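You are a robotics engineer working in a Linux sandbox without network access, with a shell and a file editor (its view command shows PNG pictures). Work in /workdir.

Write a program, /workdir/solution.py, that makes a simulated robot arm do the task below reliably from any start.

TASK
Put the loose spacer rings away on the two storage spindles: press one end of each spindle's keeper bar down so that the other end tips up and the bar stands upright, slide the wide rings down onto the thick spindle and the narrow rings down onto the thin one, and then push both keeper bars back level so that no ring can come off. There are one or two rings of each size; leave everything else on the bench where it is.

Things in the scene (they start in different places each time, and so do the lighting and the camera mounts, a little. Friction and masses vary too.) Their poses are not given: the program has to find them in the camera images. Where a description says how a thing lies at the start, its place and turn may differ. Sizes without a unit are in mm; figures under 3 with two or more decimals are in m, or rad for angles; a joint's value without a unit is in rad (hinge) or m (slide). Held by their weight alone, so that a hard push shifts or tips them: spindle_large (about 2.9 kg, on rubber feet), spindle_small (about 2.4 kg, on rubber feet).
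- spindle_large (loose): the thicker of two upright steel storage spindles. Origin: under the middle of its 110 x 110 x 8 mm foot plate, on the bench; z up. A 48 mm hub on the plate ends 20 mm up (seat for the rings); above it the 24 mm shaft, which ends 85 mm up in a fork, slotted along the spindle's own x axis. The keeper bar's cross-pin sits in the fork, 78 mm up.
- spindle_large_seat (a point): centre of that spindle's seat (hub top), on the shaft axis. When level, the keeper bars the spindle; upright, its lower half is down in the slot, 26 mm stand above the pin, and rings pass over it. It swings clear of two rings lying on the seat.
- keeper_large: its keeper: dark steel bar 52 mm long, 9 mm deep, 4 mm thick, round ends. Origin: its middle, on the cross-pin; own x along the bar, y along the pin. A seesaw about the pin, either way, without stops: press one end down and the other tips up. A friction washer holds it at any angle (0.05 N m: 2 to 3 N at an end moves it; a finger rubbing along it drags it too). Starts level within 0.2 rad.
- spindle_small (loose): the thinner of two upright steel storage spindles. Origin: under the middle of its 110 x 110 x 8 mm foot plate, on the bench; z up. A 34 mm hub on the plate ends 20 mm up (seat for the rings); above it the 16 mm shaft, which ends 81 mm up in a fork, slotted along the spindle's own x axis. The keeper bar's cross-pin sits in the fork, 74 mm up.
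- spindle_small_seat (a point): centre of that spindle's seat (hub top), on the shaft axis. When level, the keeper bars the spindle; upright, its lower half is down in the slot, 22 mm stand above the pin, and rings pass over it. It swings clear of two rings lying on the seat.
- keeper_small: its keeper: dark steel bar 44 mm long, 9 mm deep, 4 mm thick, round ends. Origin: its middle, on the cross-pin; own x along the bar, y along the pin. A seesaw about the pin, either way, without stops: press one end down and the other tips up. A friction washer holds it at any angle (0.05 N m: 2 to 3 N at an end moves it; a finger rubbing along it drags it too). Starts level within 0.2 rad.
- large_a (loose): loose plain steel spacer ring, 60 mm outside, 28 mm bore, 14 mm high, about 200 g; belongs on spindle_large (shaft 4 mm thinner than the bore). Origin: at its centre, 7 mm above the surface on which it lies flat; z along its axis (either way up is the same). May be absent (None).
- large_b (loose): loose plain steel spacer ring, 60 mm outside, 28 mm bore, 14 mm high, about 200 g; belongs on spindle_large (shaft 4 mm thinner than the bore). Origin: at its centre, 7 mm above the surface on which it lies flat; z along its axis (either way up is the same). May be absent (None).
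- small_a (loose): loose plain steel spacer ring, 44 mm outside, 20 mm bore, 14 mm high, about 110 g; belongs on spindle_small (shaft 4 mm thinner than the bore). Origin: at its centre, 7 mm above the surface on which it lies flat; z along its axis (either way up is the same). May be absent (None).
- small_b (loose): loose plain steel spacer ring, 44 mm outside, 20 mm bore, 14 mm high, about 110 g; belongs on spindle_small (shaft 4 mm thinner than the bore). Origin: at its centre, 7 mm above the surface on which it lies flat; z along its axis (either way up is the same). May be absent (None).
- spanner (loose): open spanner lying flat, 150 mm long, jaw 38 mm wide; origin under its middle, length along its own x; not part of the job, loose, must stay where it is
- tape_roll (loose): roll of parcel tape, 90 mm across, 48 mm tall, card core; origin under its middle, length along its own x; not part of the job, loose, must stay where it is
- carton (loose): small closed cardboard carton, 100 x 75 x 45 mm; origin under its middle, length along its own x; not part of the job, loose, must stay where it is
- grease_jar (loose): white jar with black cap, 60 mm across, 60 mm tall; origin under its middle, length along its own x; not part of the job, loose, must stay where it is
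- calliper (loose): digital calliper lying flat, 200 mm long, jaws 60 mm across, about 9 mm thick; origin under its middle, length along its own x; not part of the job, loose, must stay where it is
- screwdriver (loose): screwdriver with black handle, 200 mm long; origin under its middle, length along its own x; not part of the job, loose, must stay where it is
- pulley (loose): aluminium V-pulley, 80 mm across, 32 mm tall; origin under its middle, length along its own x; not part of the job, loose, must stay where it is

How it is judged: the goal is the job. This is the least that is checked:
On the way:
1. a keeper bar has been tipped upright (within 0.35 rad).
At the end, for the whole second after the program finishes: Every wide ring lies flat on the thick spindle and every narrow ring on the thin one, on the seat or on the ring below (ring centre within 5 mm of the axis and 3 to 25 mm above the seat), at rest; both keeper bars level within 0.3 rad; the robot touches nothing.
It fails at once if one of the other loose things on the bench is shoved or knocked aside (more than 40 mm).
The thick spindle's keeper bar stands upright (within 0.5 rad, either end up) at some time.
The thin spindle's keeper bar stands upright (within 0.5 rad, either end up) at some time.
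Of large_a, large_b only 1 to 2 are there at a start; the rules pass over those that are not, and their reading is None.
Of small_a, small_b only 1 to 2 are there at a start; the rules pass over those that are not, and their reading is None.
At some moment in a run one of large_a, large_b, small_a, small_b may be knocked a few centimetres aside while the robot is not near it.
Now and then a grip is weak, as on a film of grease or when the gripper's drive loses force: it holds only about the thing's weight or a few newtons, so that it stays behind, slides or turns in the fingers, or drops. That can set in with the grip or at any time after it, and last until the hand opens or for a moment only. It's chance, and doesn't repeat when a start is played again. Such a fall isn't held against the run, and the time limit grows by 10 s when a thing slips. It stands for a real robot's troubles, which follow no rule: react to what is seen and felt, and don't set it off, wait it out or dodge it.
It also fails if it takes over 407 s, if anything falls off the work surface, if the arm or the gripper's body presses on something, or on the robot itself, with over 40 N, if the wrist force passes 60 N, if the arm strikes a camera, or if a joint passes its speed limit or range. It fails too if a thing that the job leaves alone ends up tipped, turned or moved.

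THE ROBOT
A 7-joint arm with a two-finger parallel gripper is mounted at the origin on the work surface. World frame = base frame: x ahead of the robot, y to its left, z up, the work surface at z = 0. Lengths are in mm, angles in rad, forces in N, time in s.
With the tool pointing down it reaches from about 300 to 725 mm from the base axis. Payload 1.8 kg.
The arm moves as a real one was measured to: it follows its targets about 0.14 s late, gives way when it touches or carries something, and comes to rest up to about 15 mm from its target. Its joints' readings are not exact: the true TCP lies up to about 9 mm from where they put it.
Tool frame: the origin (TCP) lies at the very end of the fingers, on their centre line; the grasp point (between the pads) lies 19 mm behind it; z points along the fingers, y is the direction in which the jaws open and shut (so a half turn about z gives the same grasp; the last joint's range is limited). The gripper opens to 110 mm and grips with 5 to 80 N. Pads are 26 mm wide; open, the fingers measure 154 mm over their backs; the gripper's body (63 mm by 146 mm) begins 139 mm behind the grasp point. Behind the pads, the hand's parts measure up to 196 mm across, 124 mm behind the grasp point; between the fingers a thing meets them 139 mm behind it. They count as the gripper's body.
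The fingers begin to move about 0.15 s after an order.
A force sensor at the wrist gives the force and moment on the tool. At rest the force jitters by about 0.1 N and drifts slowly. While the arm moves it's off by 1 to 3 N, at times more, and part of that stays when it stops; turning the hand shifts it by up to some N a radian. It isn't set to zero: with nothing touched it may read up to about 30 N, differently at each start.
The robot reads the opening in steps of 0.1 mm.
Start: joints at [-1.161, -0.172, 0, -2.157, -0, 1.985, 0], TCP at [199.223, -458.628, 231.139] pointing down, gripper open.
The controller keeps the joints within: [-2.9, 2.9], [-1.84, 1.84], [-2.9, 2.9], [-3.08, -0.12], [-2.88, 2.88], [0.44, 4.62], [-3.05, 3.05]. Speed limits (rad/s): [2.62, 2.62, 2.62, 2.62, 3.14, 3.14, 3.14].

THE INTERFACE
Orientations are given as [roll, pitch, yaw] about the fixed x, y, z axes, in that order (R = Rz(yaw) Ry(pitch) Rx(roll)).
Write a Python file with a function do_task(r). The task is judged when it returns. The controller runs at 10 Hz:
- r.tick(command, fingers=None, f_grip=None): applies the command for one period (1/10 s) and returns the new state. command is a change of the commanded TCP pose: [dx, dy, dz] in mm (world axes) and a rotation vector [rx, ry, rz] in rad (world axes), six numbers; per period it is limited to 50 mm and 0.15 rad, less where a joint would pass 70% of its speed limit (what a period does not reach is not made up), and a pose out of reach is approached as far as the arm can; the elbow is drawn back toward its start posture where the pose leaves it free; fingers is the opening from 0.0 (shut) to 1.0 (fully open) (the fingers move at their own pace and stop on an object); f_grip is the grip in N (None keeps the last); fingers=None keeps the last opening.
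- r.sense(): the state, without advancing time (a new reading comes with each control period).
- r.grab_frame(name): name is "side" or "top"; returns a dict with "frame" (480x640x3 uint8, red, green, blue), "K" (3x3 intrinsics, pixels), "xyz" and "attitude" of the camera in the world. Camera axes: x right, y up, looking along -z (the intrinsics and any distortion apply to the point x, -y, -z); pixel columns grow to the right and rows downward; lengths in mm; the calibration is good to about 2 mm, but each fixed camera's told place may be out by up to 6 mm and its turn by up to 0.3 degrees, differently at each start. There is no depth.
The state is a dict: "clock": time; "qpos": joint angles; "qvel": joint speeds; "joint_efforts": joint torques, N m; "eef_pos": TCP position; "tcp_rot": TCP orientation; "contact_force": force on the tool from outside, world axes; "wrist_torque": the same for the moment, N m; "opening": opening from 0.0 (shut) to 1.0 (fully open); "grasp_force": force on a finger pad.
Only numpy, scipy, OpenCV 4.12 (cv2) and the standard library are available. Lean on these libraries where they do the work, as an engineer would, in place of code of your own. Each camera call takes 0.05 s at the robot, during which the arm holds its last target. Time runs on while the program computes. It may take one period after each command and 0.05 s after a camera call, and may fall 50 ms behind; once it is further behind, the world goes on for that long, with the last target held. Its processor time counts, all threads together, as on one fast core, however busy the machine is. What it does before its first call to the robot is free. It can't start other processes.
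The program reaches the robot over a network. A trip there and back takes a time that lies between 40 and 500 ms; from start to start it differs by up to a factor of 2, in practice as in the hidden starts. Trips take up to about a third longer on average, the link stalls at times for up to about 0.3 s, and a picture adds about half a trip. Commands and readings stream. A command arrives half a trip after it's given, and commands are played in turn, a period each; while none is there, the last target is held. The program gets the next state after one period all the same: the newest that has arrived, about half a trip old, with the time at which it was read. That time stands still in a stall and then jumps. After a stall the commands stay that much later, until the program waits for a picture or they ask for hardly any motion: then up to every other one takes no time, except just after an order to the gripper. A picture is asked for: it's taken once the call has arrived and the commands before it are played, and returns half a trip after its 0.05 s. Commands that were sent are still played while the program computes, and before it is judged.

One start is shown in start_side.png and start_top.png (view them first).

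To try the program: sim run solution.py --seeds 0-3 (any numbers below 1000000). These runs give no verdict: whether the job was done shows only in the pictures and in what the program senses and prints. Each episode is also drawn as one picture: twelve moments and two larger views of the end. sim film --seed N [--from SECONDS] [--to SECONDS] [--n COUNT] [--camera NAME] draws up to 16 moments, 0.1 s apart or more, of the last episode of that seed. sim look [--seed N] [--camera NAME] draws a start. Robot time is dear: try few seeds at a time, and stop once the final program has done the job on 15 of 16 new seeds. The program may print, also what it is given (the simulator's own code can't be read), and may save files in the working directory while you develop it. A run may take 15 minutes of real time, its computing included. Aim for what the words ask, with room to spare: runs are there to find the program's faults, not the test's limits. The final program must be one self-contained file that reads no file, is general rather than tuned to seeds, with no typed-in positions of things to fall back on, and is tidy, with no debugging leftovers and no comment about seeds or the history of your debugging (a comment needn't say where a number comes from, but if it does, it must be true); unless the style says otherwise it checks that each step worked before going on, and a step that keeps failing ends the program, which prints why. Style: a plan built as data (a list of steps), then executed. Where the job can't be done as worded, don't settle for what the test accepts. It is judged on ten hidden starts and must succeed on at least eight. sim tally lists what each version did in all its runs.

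View /workdir/start_side.png

View /workdir/start_top.png

```bash
cd /workdir; ls -la; sim --help; sim run --help; sim look --help; sim film --help; nproc; python3 -c "import cv2,scipy;print(cv2.__version__,scipy.__version__)"; pip list 2>/dev/null
```

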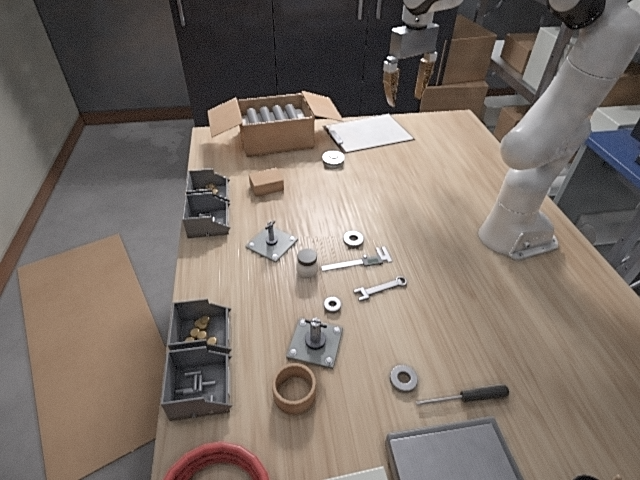

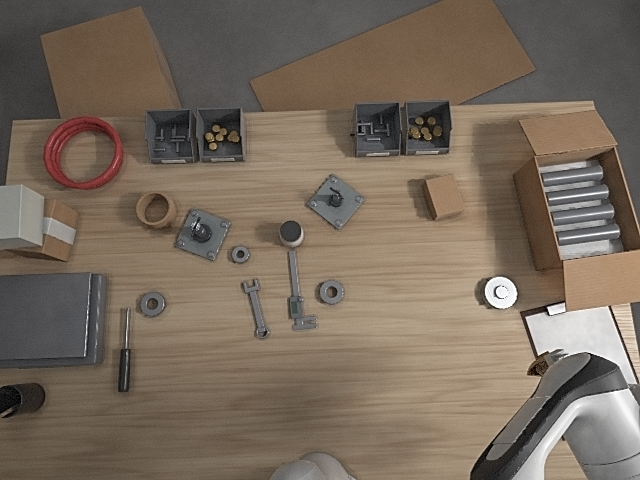

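```text
total 912
drwxr-xr-x  3 agent agent   4096 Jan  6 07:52 .
drwxr-xr-x 23 root  root    4096 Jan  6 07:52 ..
drwxr-xr-x  2 agent agent   4096 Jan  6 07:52 pics
-rw-r--r--  1 agent agent 478512 Jan  1  1970 start_side.png
-rw-r--r--  1 agent agent 440251 Jan  1  1970 start_top.png
usage: sim [-h] {run,look,film,tally} ...

positional arguments:
  {run,look,film,tally}

options:
  -h, --help            show this help message and exit
usage: sim run [-h] [--seeds SEEDS] [--film] program

positional arguments:
  program

options:
  -h, --help     show this help message and exit
  --seeds SEEDS
  --film
usage: sim look [-h] [--seed SEED] [--camera CAMERA]

options:
  -h, --help       show this help message and exit
  --seed SEED
  --camera CAMERA
usage: sim film [-h] [--seed SEED] [--from START] [--to STOP] [--n N]
                [--camera CAMERA]

options:
  -h, --help       show this help message and exit
  --seed SEED
  --from START
  --to STOP
  --n N
  --camera CAMERA
4
4.12.0 1.16.1
```

```bash
cd /workdir; sim look --seed 1; sim look --seed 1 --camera side; ls pics; sim tally
mkdir -p data; cat > cap.py <<'E'
import numpy as np, pickle, time, os
def do_task(r):
    s=r.sense(); print(s)
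    out={'s':s}
    for n in ('top','side'):
        out[n]=[r.grab_frame(n) for i in range(3)]
        f=out[n][0]; print({k:v for k,v in f.items() if k!='frame'})
    print(r.sense()['clock'], [a for a in dir(r) if not a.startswith('_')])
    k=len(os.listdir('/workdir/data'))
    pickle.dump(out,open('/workdir/data/c%02d.pkl'%k,'wb'))
E
sim run cap.py --seeds 0-0; ls data pics
```

```text
picture: /workdir/pics/look_1.png
picture: /workdir/pics/look_2.png
look_1.png
look_2.png
no runs yet
seed 0: ran (3.86 s)
  peaks (forces smoothed over 0.04 s; joint_speed as a share of its limit): {'wrist_N': 0.08, 'joint_speed': 0.0}
  printed:
    {'clock': 0.0, 'qpos': array([-1.16100445e+00, -1.72407879e-01,  2.02012084e-05, -2.15717414e+00,
           -1.99351043e-08,  1.98513614e+00,  8.39177512e-06]), 'qvel': array([-3.80943492e-03, -1.22309889e-03, -3.26768410e-03,  4.67059583e-04,
            1.78775125e-03,  5.35591325e-03,  7.66228808e-05]), 'joint_efforts': array([-5.49787112e-03, -2.69513858e+01, -1.51323129e-01,  2.50845041e+01,
            7.24156745e-01,  2.63168785e+00, -2.16707901e-02]), 'eef_pos': array([ 199.19557877, -458.54640338,  231.26945663]), 'tcp_rot': array([ 3.14158917e+00, -3.69878730e-04, -1.16099294e+00]), 'contact_force': array([ 2.40748389,  4.57538373, -7.66046312]), 'wrist_torque': array([ 0.14223135, -0.01146641,  0.03648974]), 'grasp_force': 0.0, 'opening': 1.0004343891402716}
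    {'K': array([[483.56301763,   0.        , 315.69322618],
           [  0.        , 483.56301763, 239.34233002],
           [  0.        ,   0.        ,   1.        ]]), 'xyz': array([ 308.39028312,  -24.23603398, 1191.017446  ]), 'attitude': array([ 0.21504023,  0.00226924, -1.59588166])}
    {'K': array([[419.93212224,   0.        , 317.58968319],
           [  0.        , 419.93212224, 235.91352887],
           [  0.        ,   0.        ,   1.        ]]), 'xyz': array([688.43282085, 820.75056095, 826.89600419]), 'attitude': array([ 0.84966572, -0.01630938,  2.99782383])}
    2.4333 ['MotionError', 'grab_frame', 'sense', 'tick']
1 run
data:
c00.pkl

pics:
look_1.png
look_2.png
```

```bash
cd /workdir; sim run cap.py --seeds 1-11 | grep -v -e "^    {'clock" | tail -120; ls pics data
```

View /workdir/pics/look_1.png

```text
           [  0.        ,   0.        ,   1.        ]]), 'xyz': array([684.27296117, 839.01071258, 863.07099907]), 'attitude': array([ 8.36216660e-01, -2.47270400e-03,  3.01186335e+00])}
    2.3333 ['MotionError', 'grab_frame', 'sense', 'tick']
seed 3: ran (3.95 s)
  peaks (forces smoothed over 0.04 s; joint_speed as a share of its limit): {'wrist_N': 0.08, 'joint_speed': 0.0}
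  printed:
            8.72866079e-06,  1.98514752e+00,  3.04711769e-06]), 'qvel': array([ 2.48318007e-04,  2.34222228e-03, -9.43530409e-04, -1.36105331e-03,
            1.04776486e-05, -2.47884106e-03, -4.87170531e-04]), 'joint_efforts': array([-1.18729810e-03, -2.69491849e+01, -1.53448778e-01,  2.50805094e+01,
            7.25228585e-01,  2.63449016e+00, -2.08363275e-02]), 'eef_pos': array([ 199.19836766, -458.54853589,  231.2678637 ]), 'tcp_rot': array([-3.14158651e+00, -3.76006114e-04, -1.16099298e+00]), 'contact_force': array([2.17083522, 0.01998729, 0.2588173 ]), 'wrist_torque': array([-0.00347617, -0.03068397,  0.01375153]), 'grasp_force': 0.0, 'opening': 1.0004343891402716}
    {'K': array([[483.56301763,   0.        , 315.69322618],
           [  0.        , 483.56301763, 239.34233002],
           [  0.        ,   0.        ,   1.        ]]), 'xyz': array([ 315.34337452,  -13.50643112, 1218.29657975]), 'attitude': array([ 0.18814284,  0.0059754 , -1.54776976])}
    {'K': array([[419.93212224,   0.        , 317.58968319],
           [  0.        , 419.93212224, 235.91352887],
           [  0.        ,   0.        ,   1.        ]]), 'xyz': array([667.97925776, 844.60490799, 827.59155642]), 'attitude': array([ 0.87725495, -0.00584905,  2.99905817])}
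    2.5333 ['MotionError', 'grab_frame', 'sense', 'tick']
seed 4: ran (4.14 s)
  peaks (forces smoothed over 0.04 s; joint_speed as a share of its limit): {'wrist_N': 0.08, 'joint_speed': 0.0}
  printed:
            2.61846615e-06,  1.98514715e+00, -8.61166532e-06]), 'qvel': array([-0.00119042, -0.00133333, -0.00190786,  0.00133596,  0.00142349,
           -0.00097517, -0.00049672]), 'joint_efforts': array([-4.02461628e-03, -2.69545291e+01, -1.55028392e-01,  2.50852497e+01,
            7.23262186e-01,  2.63767182e+00, -2.73934997e-02]), 'eef_pos': array([ 199.19875213, -458.55012438,  231.2693641 ]), 'tcp_rot': array([ 3.14159253e+00, -3.78938836e-04, -1.16097583e+00]), 'contact_force': array([-5.43528604, -0.48071882, -1.62907706]), 'wrist_torque': array([-0.01816525,  0.14355095,  0.04599046]), 'grasp_force': 0.0, 'opening': 1.0004343891402716}
    {'K': array([[483.56301763,   0.        , 315.69322618],
           [  0.        , 483.56301763, 239.34233002],
           [  0.        ,   0.        ,   1.        ]]), 'xyz': array([ 291.94033081,  -26.766389  , 1215.46570722]), 'attitude': array([ 0.22404032, -0.00387129, -1.48509528])}
    {'K': array([[419.93212224,   0.        , 317.58968319],
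           [  0.        , 419.93212224, 235.91352887],
           [  0.        ,   0.        ,   1.        ]]), 'xyz': array([703.63271811, 807.93634324, 855.85715274]), 'attitude': array([ 0.83772492, -0.00597477,  2.94362753])}
    2.6917 ['MotionError', 'grab_frame', 'sense', 'tick']
seed 5: ran (3.69 s)
  peaks (forces smoothed over 0.04 s; joint_speed as a share of its limit): {'wrist_N': 0.08, 'joint_speed': 0.0}
  printed:
            3.63907152e-06,  1.98514040e+00, -1.02388973e-05]), 'qvel': array([-0.00193227, -0.00296308,  0.00090387,  0.00040963,  0.00163444,
           -0.00488382, -0.00263279]), 'joint_efforts': array([-2.22167540e-03, -2.69555790e+01, -1.51066671e-01,  2.50785197e+01,
            7.22482164e-01,  2.63090771e+00, -1.99068071e-02]), 'eef_pos': array([ 199.19610662, -458.5435196 ,  231.26570578]), 'tcp_rot': array([-3.14159160e+00, -3.65383885e-04, -1.16097483e+00]), 'contact_force': array([ 1.02544863, -5.37372561, -1.05851943]), 'wrist_torque': array([-0.36649273, -0.03901566, -0.14644796]), 'grasp_force': 0.0, 'opening': 1.0004343891402716}
    {'K': array([[483.56301763,   0.        , 315.69322618],
           [  0.        , 483.56301763, 239.34233002],
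           [  0.        ,   0.        ,   1.        ]]), 'xyz': array([ 300.83754826,   -1.82038721, 1203.13856568]), 'attitude': array([ 0.2119995 ,  0.00299041, -1.67621627])}
    {'K': array([[419.93212224,   0.        , 317.58968319],
           [  0.        , 419.93212224, 235.91352887],
           [  0.        ,   0.        ,   1.        ]]), 'xyz': array([671.02464376, 831.76847225, 846.75942677]), 'attitude': array([0.8552087 , 0.0202808 , 2.97719297])}
    2.3 ['MotionError', 'grab_frame', 'sense', 'tick']
seed 6: ran (4.36 s)
  peaks (forces smoothed over 0.04 s; joint_speed as a share of its limit): {'wrist_N': 0.08, 'joint_speed': 0.0}
  printed:
           -6.13294927e-06,  1.98515373e+00, -9.43240163e-07]), 'qvel': array([ 0.00011767, -0.00162175, -0.00139215,  0.00160847,  0.00076034,
           -0.00120026, -0.00014782]), 'joint_efforts': array([-3.58851300e-04, -2.69472872e+01, -1.51138656e-01,  2.50852796e+01,
            7.20572123e-01,  2.63419692e+00, -2.47564173e-02]), 'eef_pos': array([ 199.19257272, -458.55295692,  231.27010622]), 'tcp_rot': array([ 3.14158480e+00, -3.85485237e-04, -1.16098866e+00]), 'contact_force': array([-2.36695514,  6.10513308,  0.67532967]), 'wrist_torque': array([ 0.18753097,  0.09357107, -0.18790536]), 'grasp_force': 0.0, 'opening': 1.0004343891402716}
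    {'K': array([[483.56301763,   0.        , 315.69322618],
           [  0.        , 483.56301763, 239.34233002],
           [  0.        ,   0.        ,   1.        ]]), 'xyz': array([ 328.0041677 ,  -27.81819193, 1205.54745533]), 'attitude': array([ 0.19895848, -0.00374401, -1.55823601])}
    {'K': array([[419.93212224,   0.        , 317.58968319],
           [  0.        , 419.93212224, 235.91352887],
           [  0.        ,   0.        ,   1.        ]]), 'xyz': array([688.58483097, 821.31263865, 840.1575074 ]), 'attitude': array([ 0.86238514, -0.01729855,  2.97930585])}
    2.9083 ['MotionError', 'grab_frame', 'sense', 'tick']
seed 7: ran (4.04 s)
  peaks (forces smoothed over 0.04 s; joint_speed as a share of its limit): {'wrist_N': 0.08, 'joint_speed': 0.0}
  printed:
            2.66177623e-06,  1.98514214e+00, -1.22564331e-06]), 'qvel': array([ 4.15685710e-05,  6.26124279e-04,  2.80693957e-03, -1.64439548e-03,
            1.36811482e-03,  1.20418512e-03, -1.87638022e-03]), 'joint_efforts': array([ 3.37165191e-03, -2.69540281e+01, -1.58327788e-01,  2.50892797e+01,
            7.22944365e-01,  2.62704063e+00, -2.13530890e-02]), 'eef_pos': array([ 199.1920268 , -458.54433932,  231.26194381]), 'tcp_rot': array([-3.14159226e+00, -3.59180496e-04, -1.16099108e+00]), 'contact_force': array([ 1.28632429, -4.2846431 ,  0.4682831 ]), 'wrist_torque': array([-0.10509946, -0.03287504, -0.03715383]), 'grasp_force': 0.0, 'opening': 1.0004343891402716}
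    {'K': array([[483.56301763,   0.        , 315.69322618],
           [  0.        , 483.56301763, 239.34233002],
           [  0.        ,   0.        ,   1.        ]]), 'xyz': array([ 287.68054605,  -23.09056606, 1196.0930896 ]), 'attitude': array([ 0.22825635, -0.00723766, -1.46419253])}
    {'K': array([[419.93212224,   0.        , 317.58968319],
           [  0.        , 419.93212224, 235.91352887],
           [  0.        ,   0.        ,   1.        ]]), 'xyz': array([669.99195574, 816.49116782, 847.33168785]), 'attitude': array([0.81886379, 0.02141818, 2.96255016])}
    2.5833 ['MotionError', 'grab_frame', 'sense', 'tick']
seed 8: ran (3.6 s)
  peaks (forces smoothed over 0.04 s; joint_speed as a share of its limit): {'wrist_N': 0.08, 'joint_speed': 0.0}
  printed:
            6.34334836e-06,  1.98515541e+00,  3.95726720e-06]), 'qvel': array([ 2.19102438e-05,  3.46841012e-04, -1.48517971e-04,  1.35818991e-03,
            1.04757275e-03, -2.91530082e-03, -3.65119897e-03]), 'joint_efforts': array([ 3.25283439e-03, -2.69550136e+01, -1.54262746e-01,  2.50800256e+01,
            7.26177454e-01,  2.63237865e+00, -2.54186533e-02]), 'eef_pos': array([ 199.19560318, -458.55470504,  231.27152987]), 'tcp_rot': array([-3.14158744e+00, -3.90038360e-04, -1.16100183e+00]), 'contact_force': array([-0.10657455,  0.18740362,  3.88465931]), 'wrist_torque': array([ 0.06569548, -0.0103686 , -0.00164705]), 'grasp_force': 0.0, 'opening': 1.0004343891402716}
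    {'K': array([[483.56301763,   0.        , 315.69322618],
           [  0.        , 483.56301763, 239.34233002],
           [  0.        ,   0.        ,   1.        ]]), 'xyz': array([ 322.83713522,   -5.19958588, 1207.95237684]), 'attitude': array([ 0.20045726, -0.00496875, -1.67274517])}
    {'K': array([[419.93212224,   0.        , 317.58968319],
           [  0.        , 419.93212224, 235.91352887],
           [  0.        ,   0.        ,   1.        ]]), 'xyz': array([703.02866248, 822.40283309, 865.49950196]), 'attitude': array([ 8.39888008e-01, -1.14095995e-03,  2.96278562e+00])}
    2.175 ['MotionError', 'grab_frame', 'sense', 'tick']
seed 9: ran (4.67 s)
  peaks (forces smoothed over 0.04 s; joint_speed as a share of its limit): {'wrist_N': 0.08, 'joint_speed': 0.0}
  printed:
           -5.86473029e-06,  1.98515108e+00,  1.07487050e-06]), 'qvel': array([-1.22735270e-03,  6.75937135e-05,  4.02532164e-04, -1.27913537e-03,
            1.81407518e-05,  1.89679853e-04,  7.26819574e-05]), 'joint_efforts': array([-7.53681901e-03, -2.69548744e+01, -1.47759127e-01,  2.50855108e+01,
            7.22181084e-01,  2.62913405e+00, -2.78575313e-02]), 'eef_pos': array([ 199.20398347, -458.5529535 ,  231.27639771]), 'tcp_rot': array([ 3.14158358e+00, -3.96563528e-04, -1.16096970e+00]), 'contact_force': array([-2.37727367, -1.58685195, -3.35980493]), 'wrist_torque': array([-0.04848889,  0.00808361,  0.03316102]), 'grasp_force': 0.0, 'opening': 1.0004343891402716}
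    {'K': array([[483.56301763,   0.        , 315.69322618],
           [  0.        , 483.56301763, 239.34233002],
           [  0.        ,   0.        ,   1.        ]]), 'xyz': array([ 301.2501897 ,  -14.35909473, 1216.76882715]), 'attitude': array([ 0.22345783,  0.00507082, -1.61614778])}
    {'K': array([[419.93212224,   0.        , 317.58968319],
           [  0.        , 419.93212224, 235.91352887],
           [  0.        ,   0.        ,   1.        ]]), 'xyz': array([701.54622038, 837.28149174, 849.56598331]), 'attitude': array([ 0.83803181, -0.02259325,  3.00255655])}
    3.1833 ['MotionError', 'grab_frame', 'sense', 'tick']
seed 10: ran (4.05 s)
  peaks (forces smoothed over 0.04 s; joint_speed as a share of its limit): {'wrist_N': 0.08, 'joint_speed': 0.0}
  printed:
            4.15685657e-06,  1.98514306e+00, -4.64260119e-06]), 'qvel': array([ 2.11570626e-03, -9.33739904e-04,  6.90405177e-04,  6.42781612e-04,
            8.09527580e-05, -1.85224500e-03, -2.08628340e-03]), 'joint_efforts': array([-5.20562349e-04, -2.69460037e+01, -1.52729943e-01,  2.50803004e+01,
            7.27324718e-01,  2.63374739e+00, -2.78619351e-02]), 'eef_pos': array([ 199.19704305, -458.54852395,  231.26612277]), 'tcp_rot': array([-3.14159111e+00, -3.69066606e-04, -1.16098320e+00]), 'contact_force': array([1.56248526, 7.94947389, 4.63251164]), 'wrist_torque': array([-0.10748809,  0.18552566, -0.28451341]), 'grasp_force': 0.0, 'opening': 1.0004343891402716}
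    {'K': array([[483.56301763,   0.        , 315.69322618],
           [  0.        , 483.56301763, 239.34233002],
           [  0.        ,   0.        ,   1.        ]]), 'xyz': array([ 327.69099602,  -23.38095638, 1222.36061681]), 'attitude': array([ 0.17504307, -0.01099571, -1.54681693])}
    {'K': array([[419.93212224,   0.        , 317.58968319],
           [  0.        , 419.93212224, 235.91352887],
           [  0.        ,   0.        ,   1.        ]]), 'xyz': array([705.4980813 , 839.59894469, 865.89602622]), 'attitude': array([ 0.84147698, -0.02569475,  2.99302806])}
    2.6167 ['MotionError', 'grab_frame', 'sense', 'tick']
seed 11: ran (4.09 s)
  peaks (forces smoothed over 0.04 s; joint_speed as a share of its limit): {'wrist_N': 0.08, 'joint_speed': 0.0}
  printed:
            4.28985048e-06,  1.98515485e+00, -7.93420724e-07]), 'qvel': array([-0.00341279, -0.00278557, -0.0007646 , -0.00036087, -0.00012113,
           -0.00196376, -0.00338049]), 'joint_efforts': array([ 2.85192982e-03, -2.69494715e+01, -1.61158582e-01,  2.50873067e+01,
            7.19476086e-01,  2.62684661e+00, -2.35785913e-02]), 'eef_pos': array([ 199.19575317, -458.54624162,  231.26260359]), 'tcp_rot': array([-3.14158969e+00, -3.70788032e-04, -1.16098799e+00]), 'contact_force': array([-3.58580595,  2.3050717 , -2.76082256]), 'wrist_torque': array([ 0.01526271,  0.00024122, -0.01766092]), 'grasp_force': 0.0, 'opening': 1.0004343891402716}
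    {'K': array([[483.56301763,   0.        , 315.69322618],
           [  0.        , 483.56301763, 239.34233002],
           [  0.        ,   0.        ,   1.        ]]), 'xyz': array([ 297.8458723 ,  -21.80616666, 1222.63141079]), 'attitude': array([ 2.13794212e-01,  1.08522441e-03, -1.51150677e+00])}
    {'K': array([[419.93212224,   0.        , 317.58968319],
           [  0.        , 419.93212224, 235.91352887],
           [  0.        ,   0.        ,   1.        ]]), 'xyz': array([695.17836017, 818.66769138, 869.44887224]), 'attitude': array([8.14291922e-01, 1.31457551e-03, 2.94558633e+00])}
    2.6667 ['MotionError', 'grab_frame', 'sense', 'tick']
11 run
data:
c00.pkl
c01.pkl
c02.pkl
c03.pkl
c04.pkl
c05.pkl
c06.pkl
c07.pkl
c08.pkl
c09.pkl
c10.pkl
c11.pkl

pics:
look_1.png
look_2.png
```

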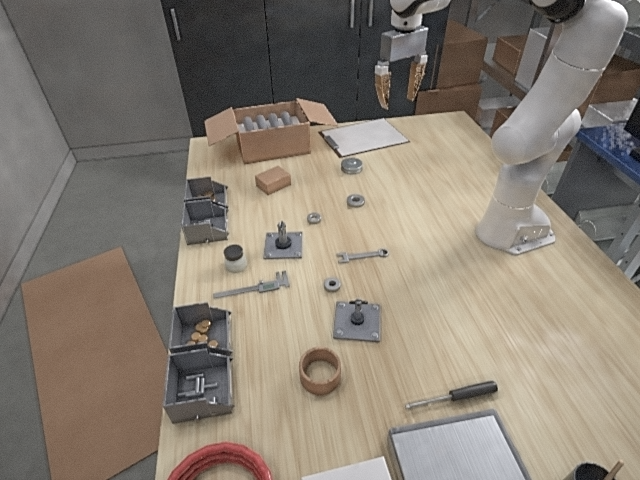

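```bash
cd /workdir; cat > u.py <<'E'
import numpy as np, pickle, cv2
from scipy.spatial.transform import Rotation as Rot
def load(i): return pickle.load(open('/workdir/data/c%02d.pkl'%i,'rb'))
def proj(f,P):
    R=Rot.from_euler('xyz',f['attitude']).as_matrix()
    q=(np.asarray(P,float)-f['xyz'])@R
    K=f['K']
    return np.stack([K[0,2]+K[0,0]*q[...,0]/-q[...,2],K[1,2]+K[1,1]*q[...,1]/q[...,2]],-1)
def rect(f,img,x0,x1,y0,y1,z,s):
    X,Y=np.meshgrid(np.arange(x1,x0,-s),np.arange(y1,y0,-s),indexing='ij')
    uv=proj(f,np.stack([X,Y,X*0+z],-1)).astype(np.float32)
    return cv2.remap(img,uv[...,0],uv[...,1],cv2.INTER_CUBIC)
def avg(fs): return np.mean([f['frame'] for f in fs],0).astype(np.uint8)
def save(n,im): cv2.imwrite('/workdir/pics/'+n+'.png',im[...,::-1])
E
python3 -c "
from u import *
ims=[rect(d['top'][0],d['top'][0]['frame'],250,800,-500,500,10,1.5) for d in map(load,range(12))]
save('m',np.vstack([np.hstack(ims[i:i+3]) for i in range(0,12,3)]))
d=load(0)
a=d['top'][0]['frame'];b=d['top'][1]['frame'];print(np.std(a.astype(float)-b))
save('z',np.vstack([cv2.resize(d['top'][0]['frame'][160:340,130:400],None,fx=5,fy=5,interpolation=cv2.INTER_CUBIC),cv2.resize(d['side'][0]['frame'][210:400,180:450],None,fx=5,fy=5,interpolation=cv2.INTER_CUBIC)]))
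"
```

View /workdir/pics/m.png

View /workdir/pics/z.png

```text
3.165914357014611
```

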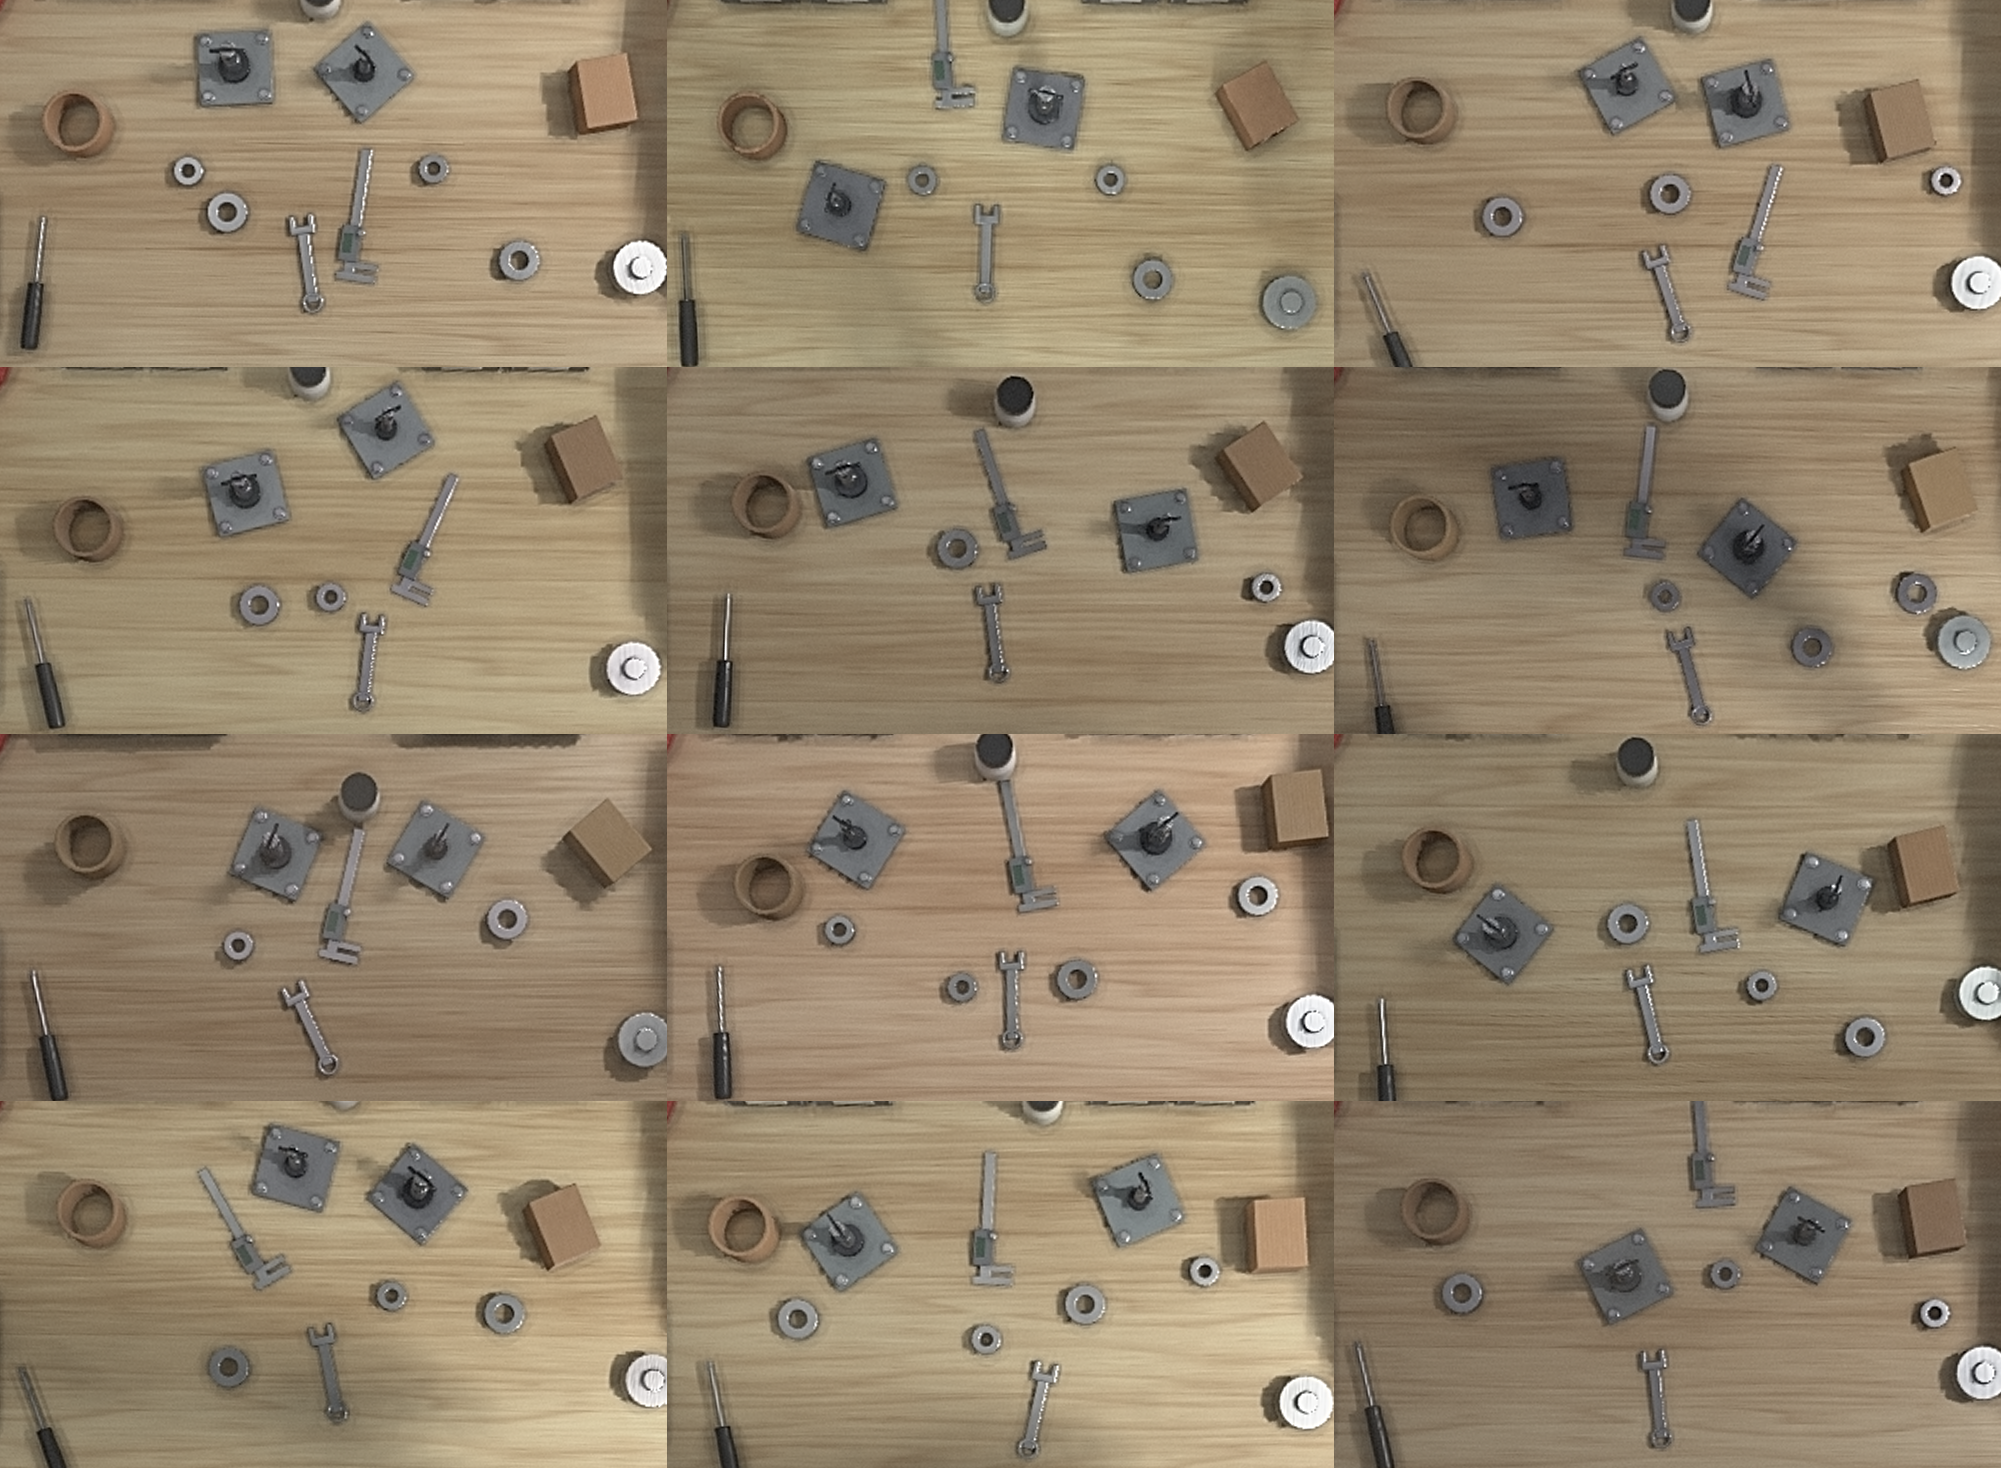

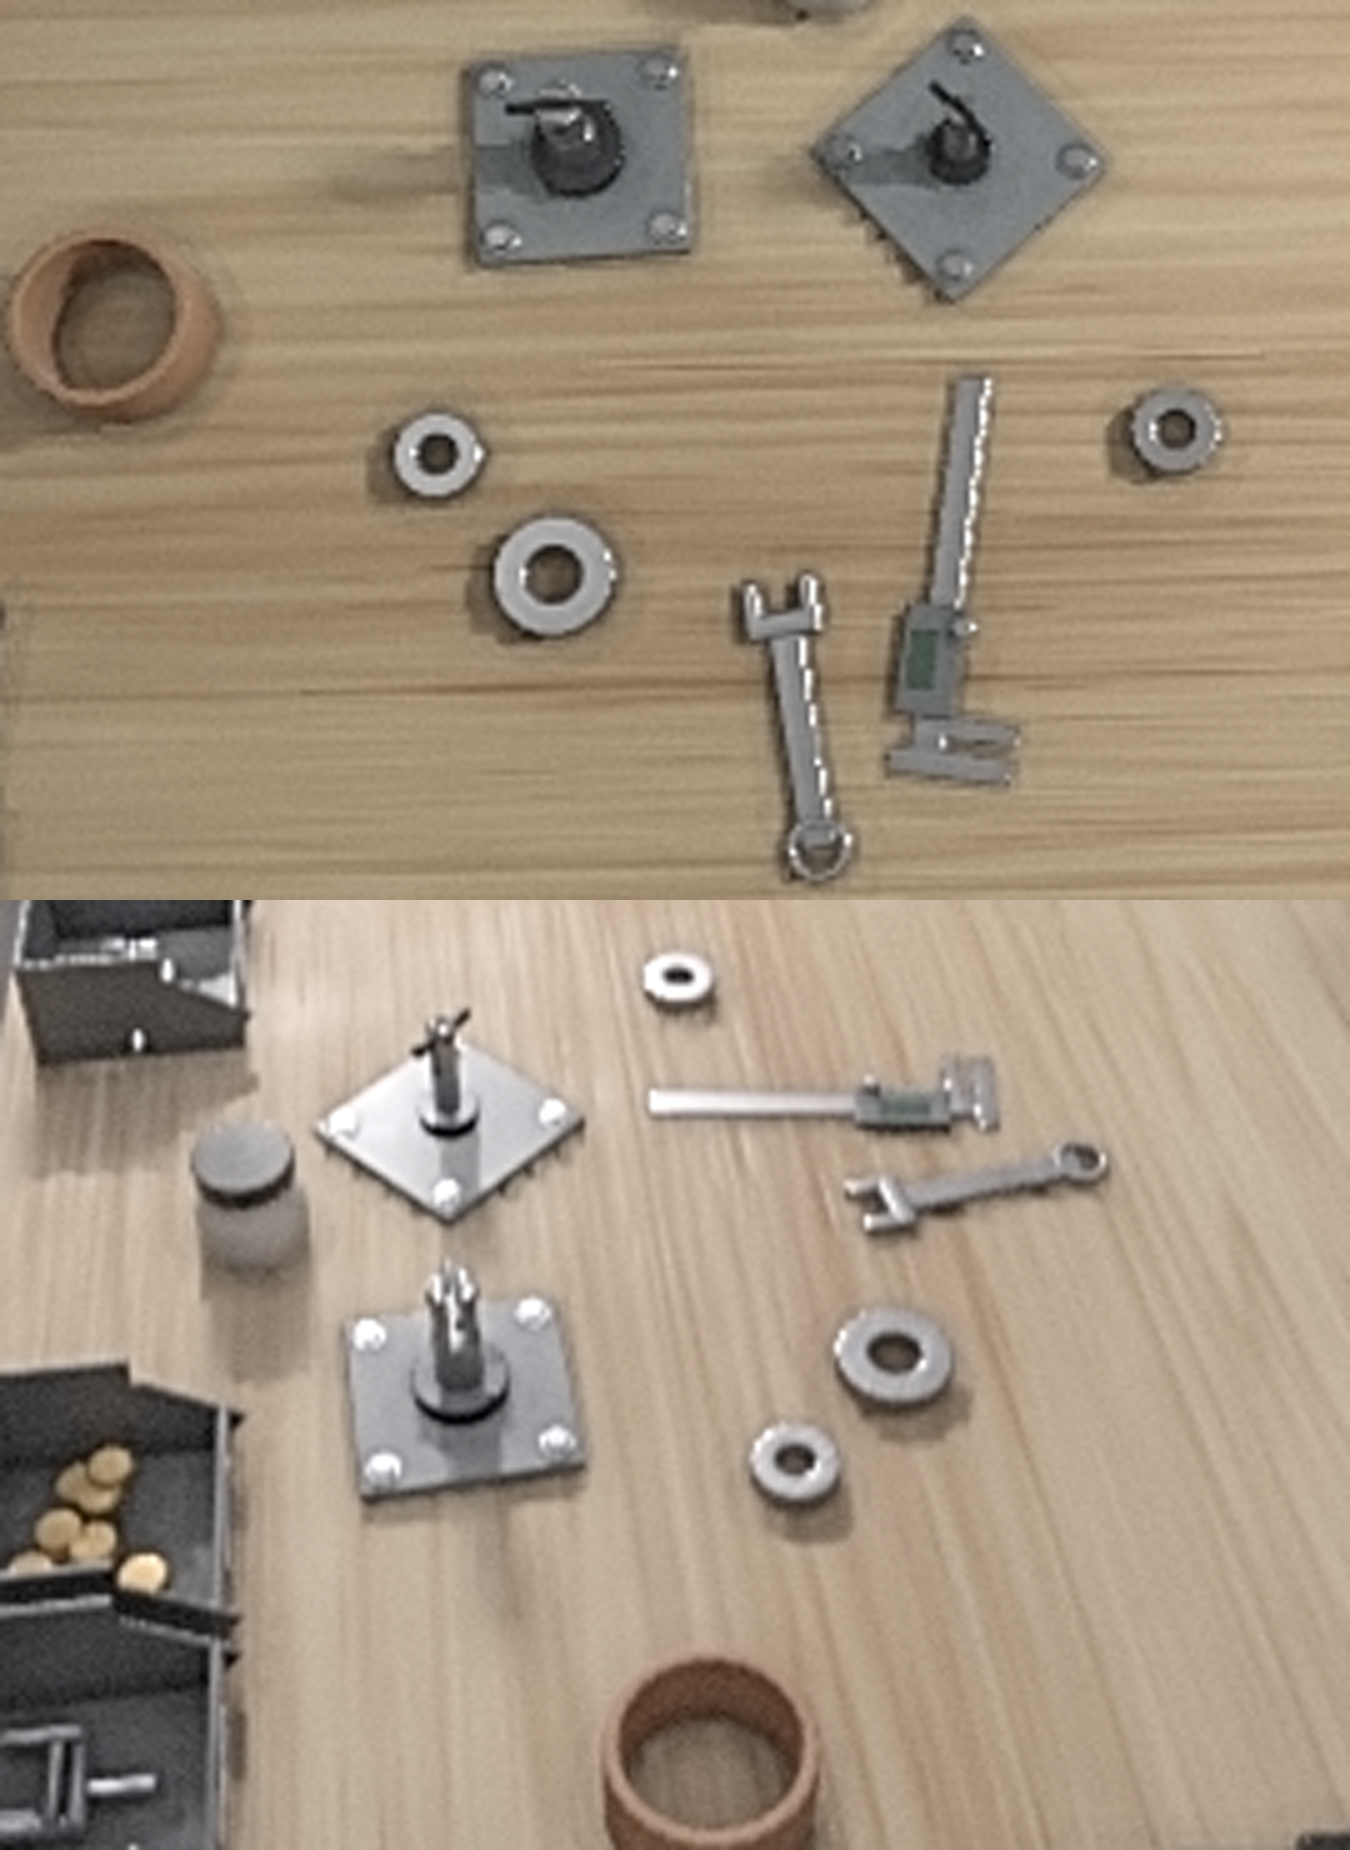

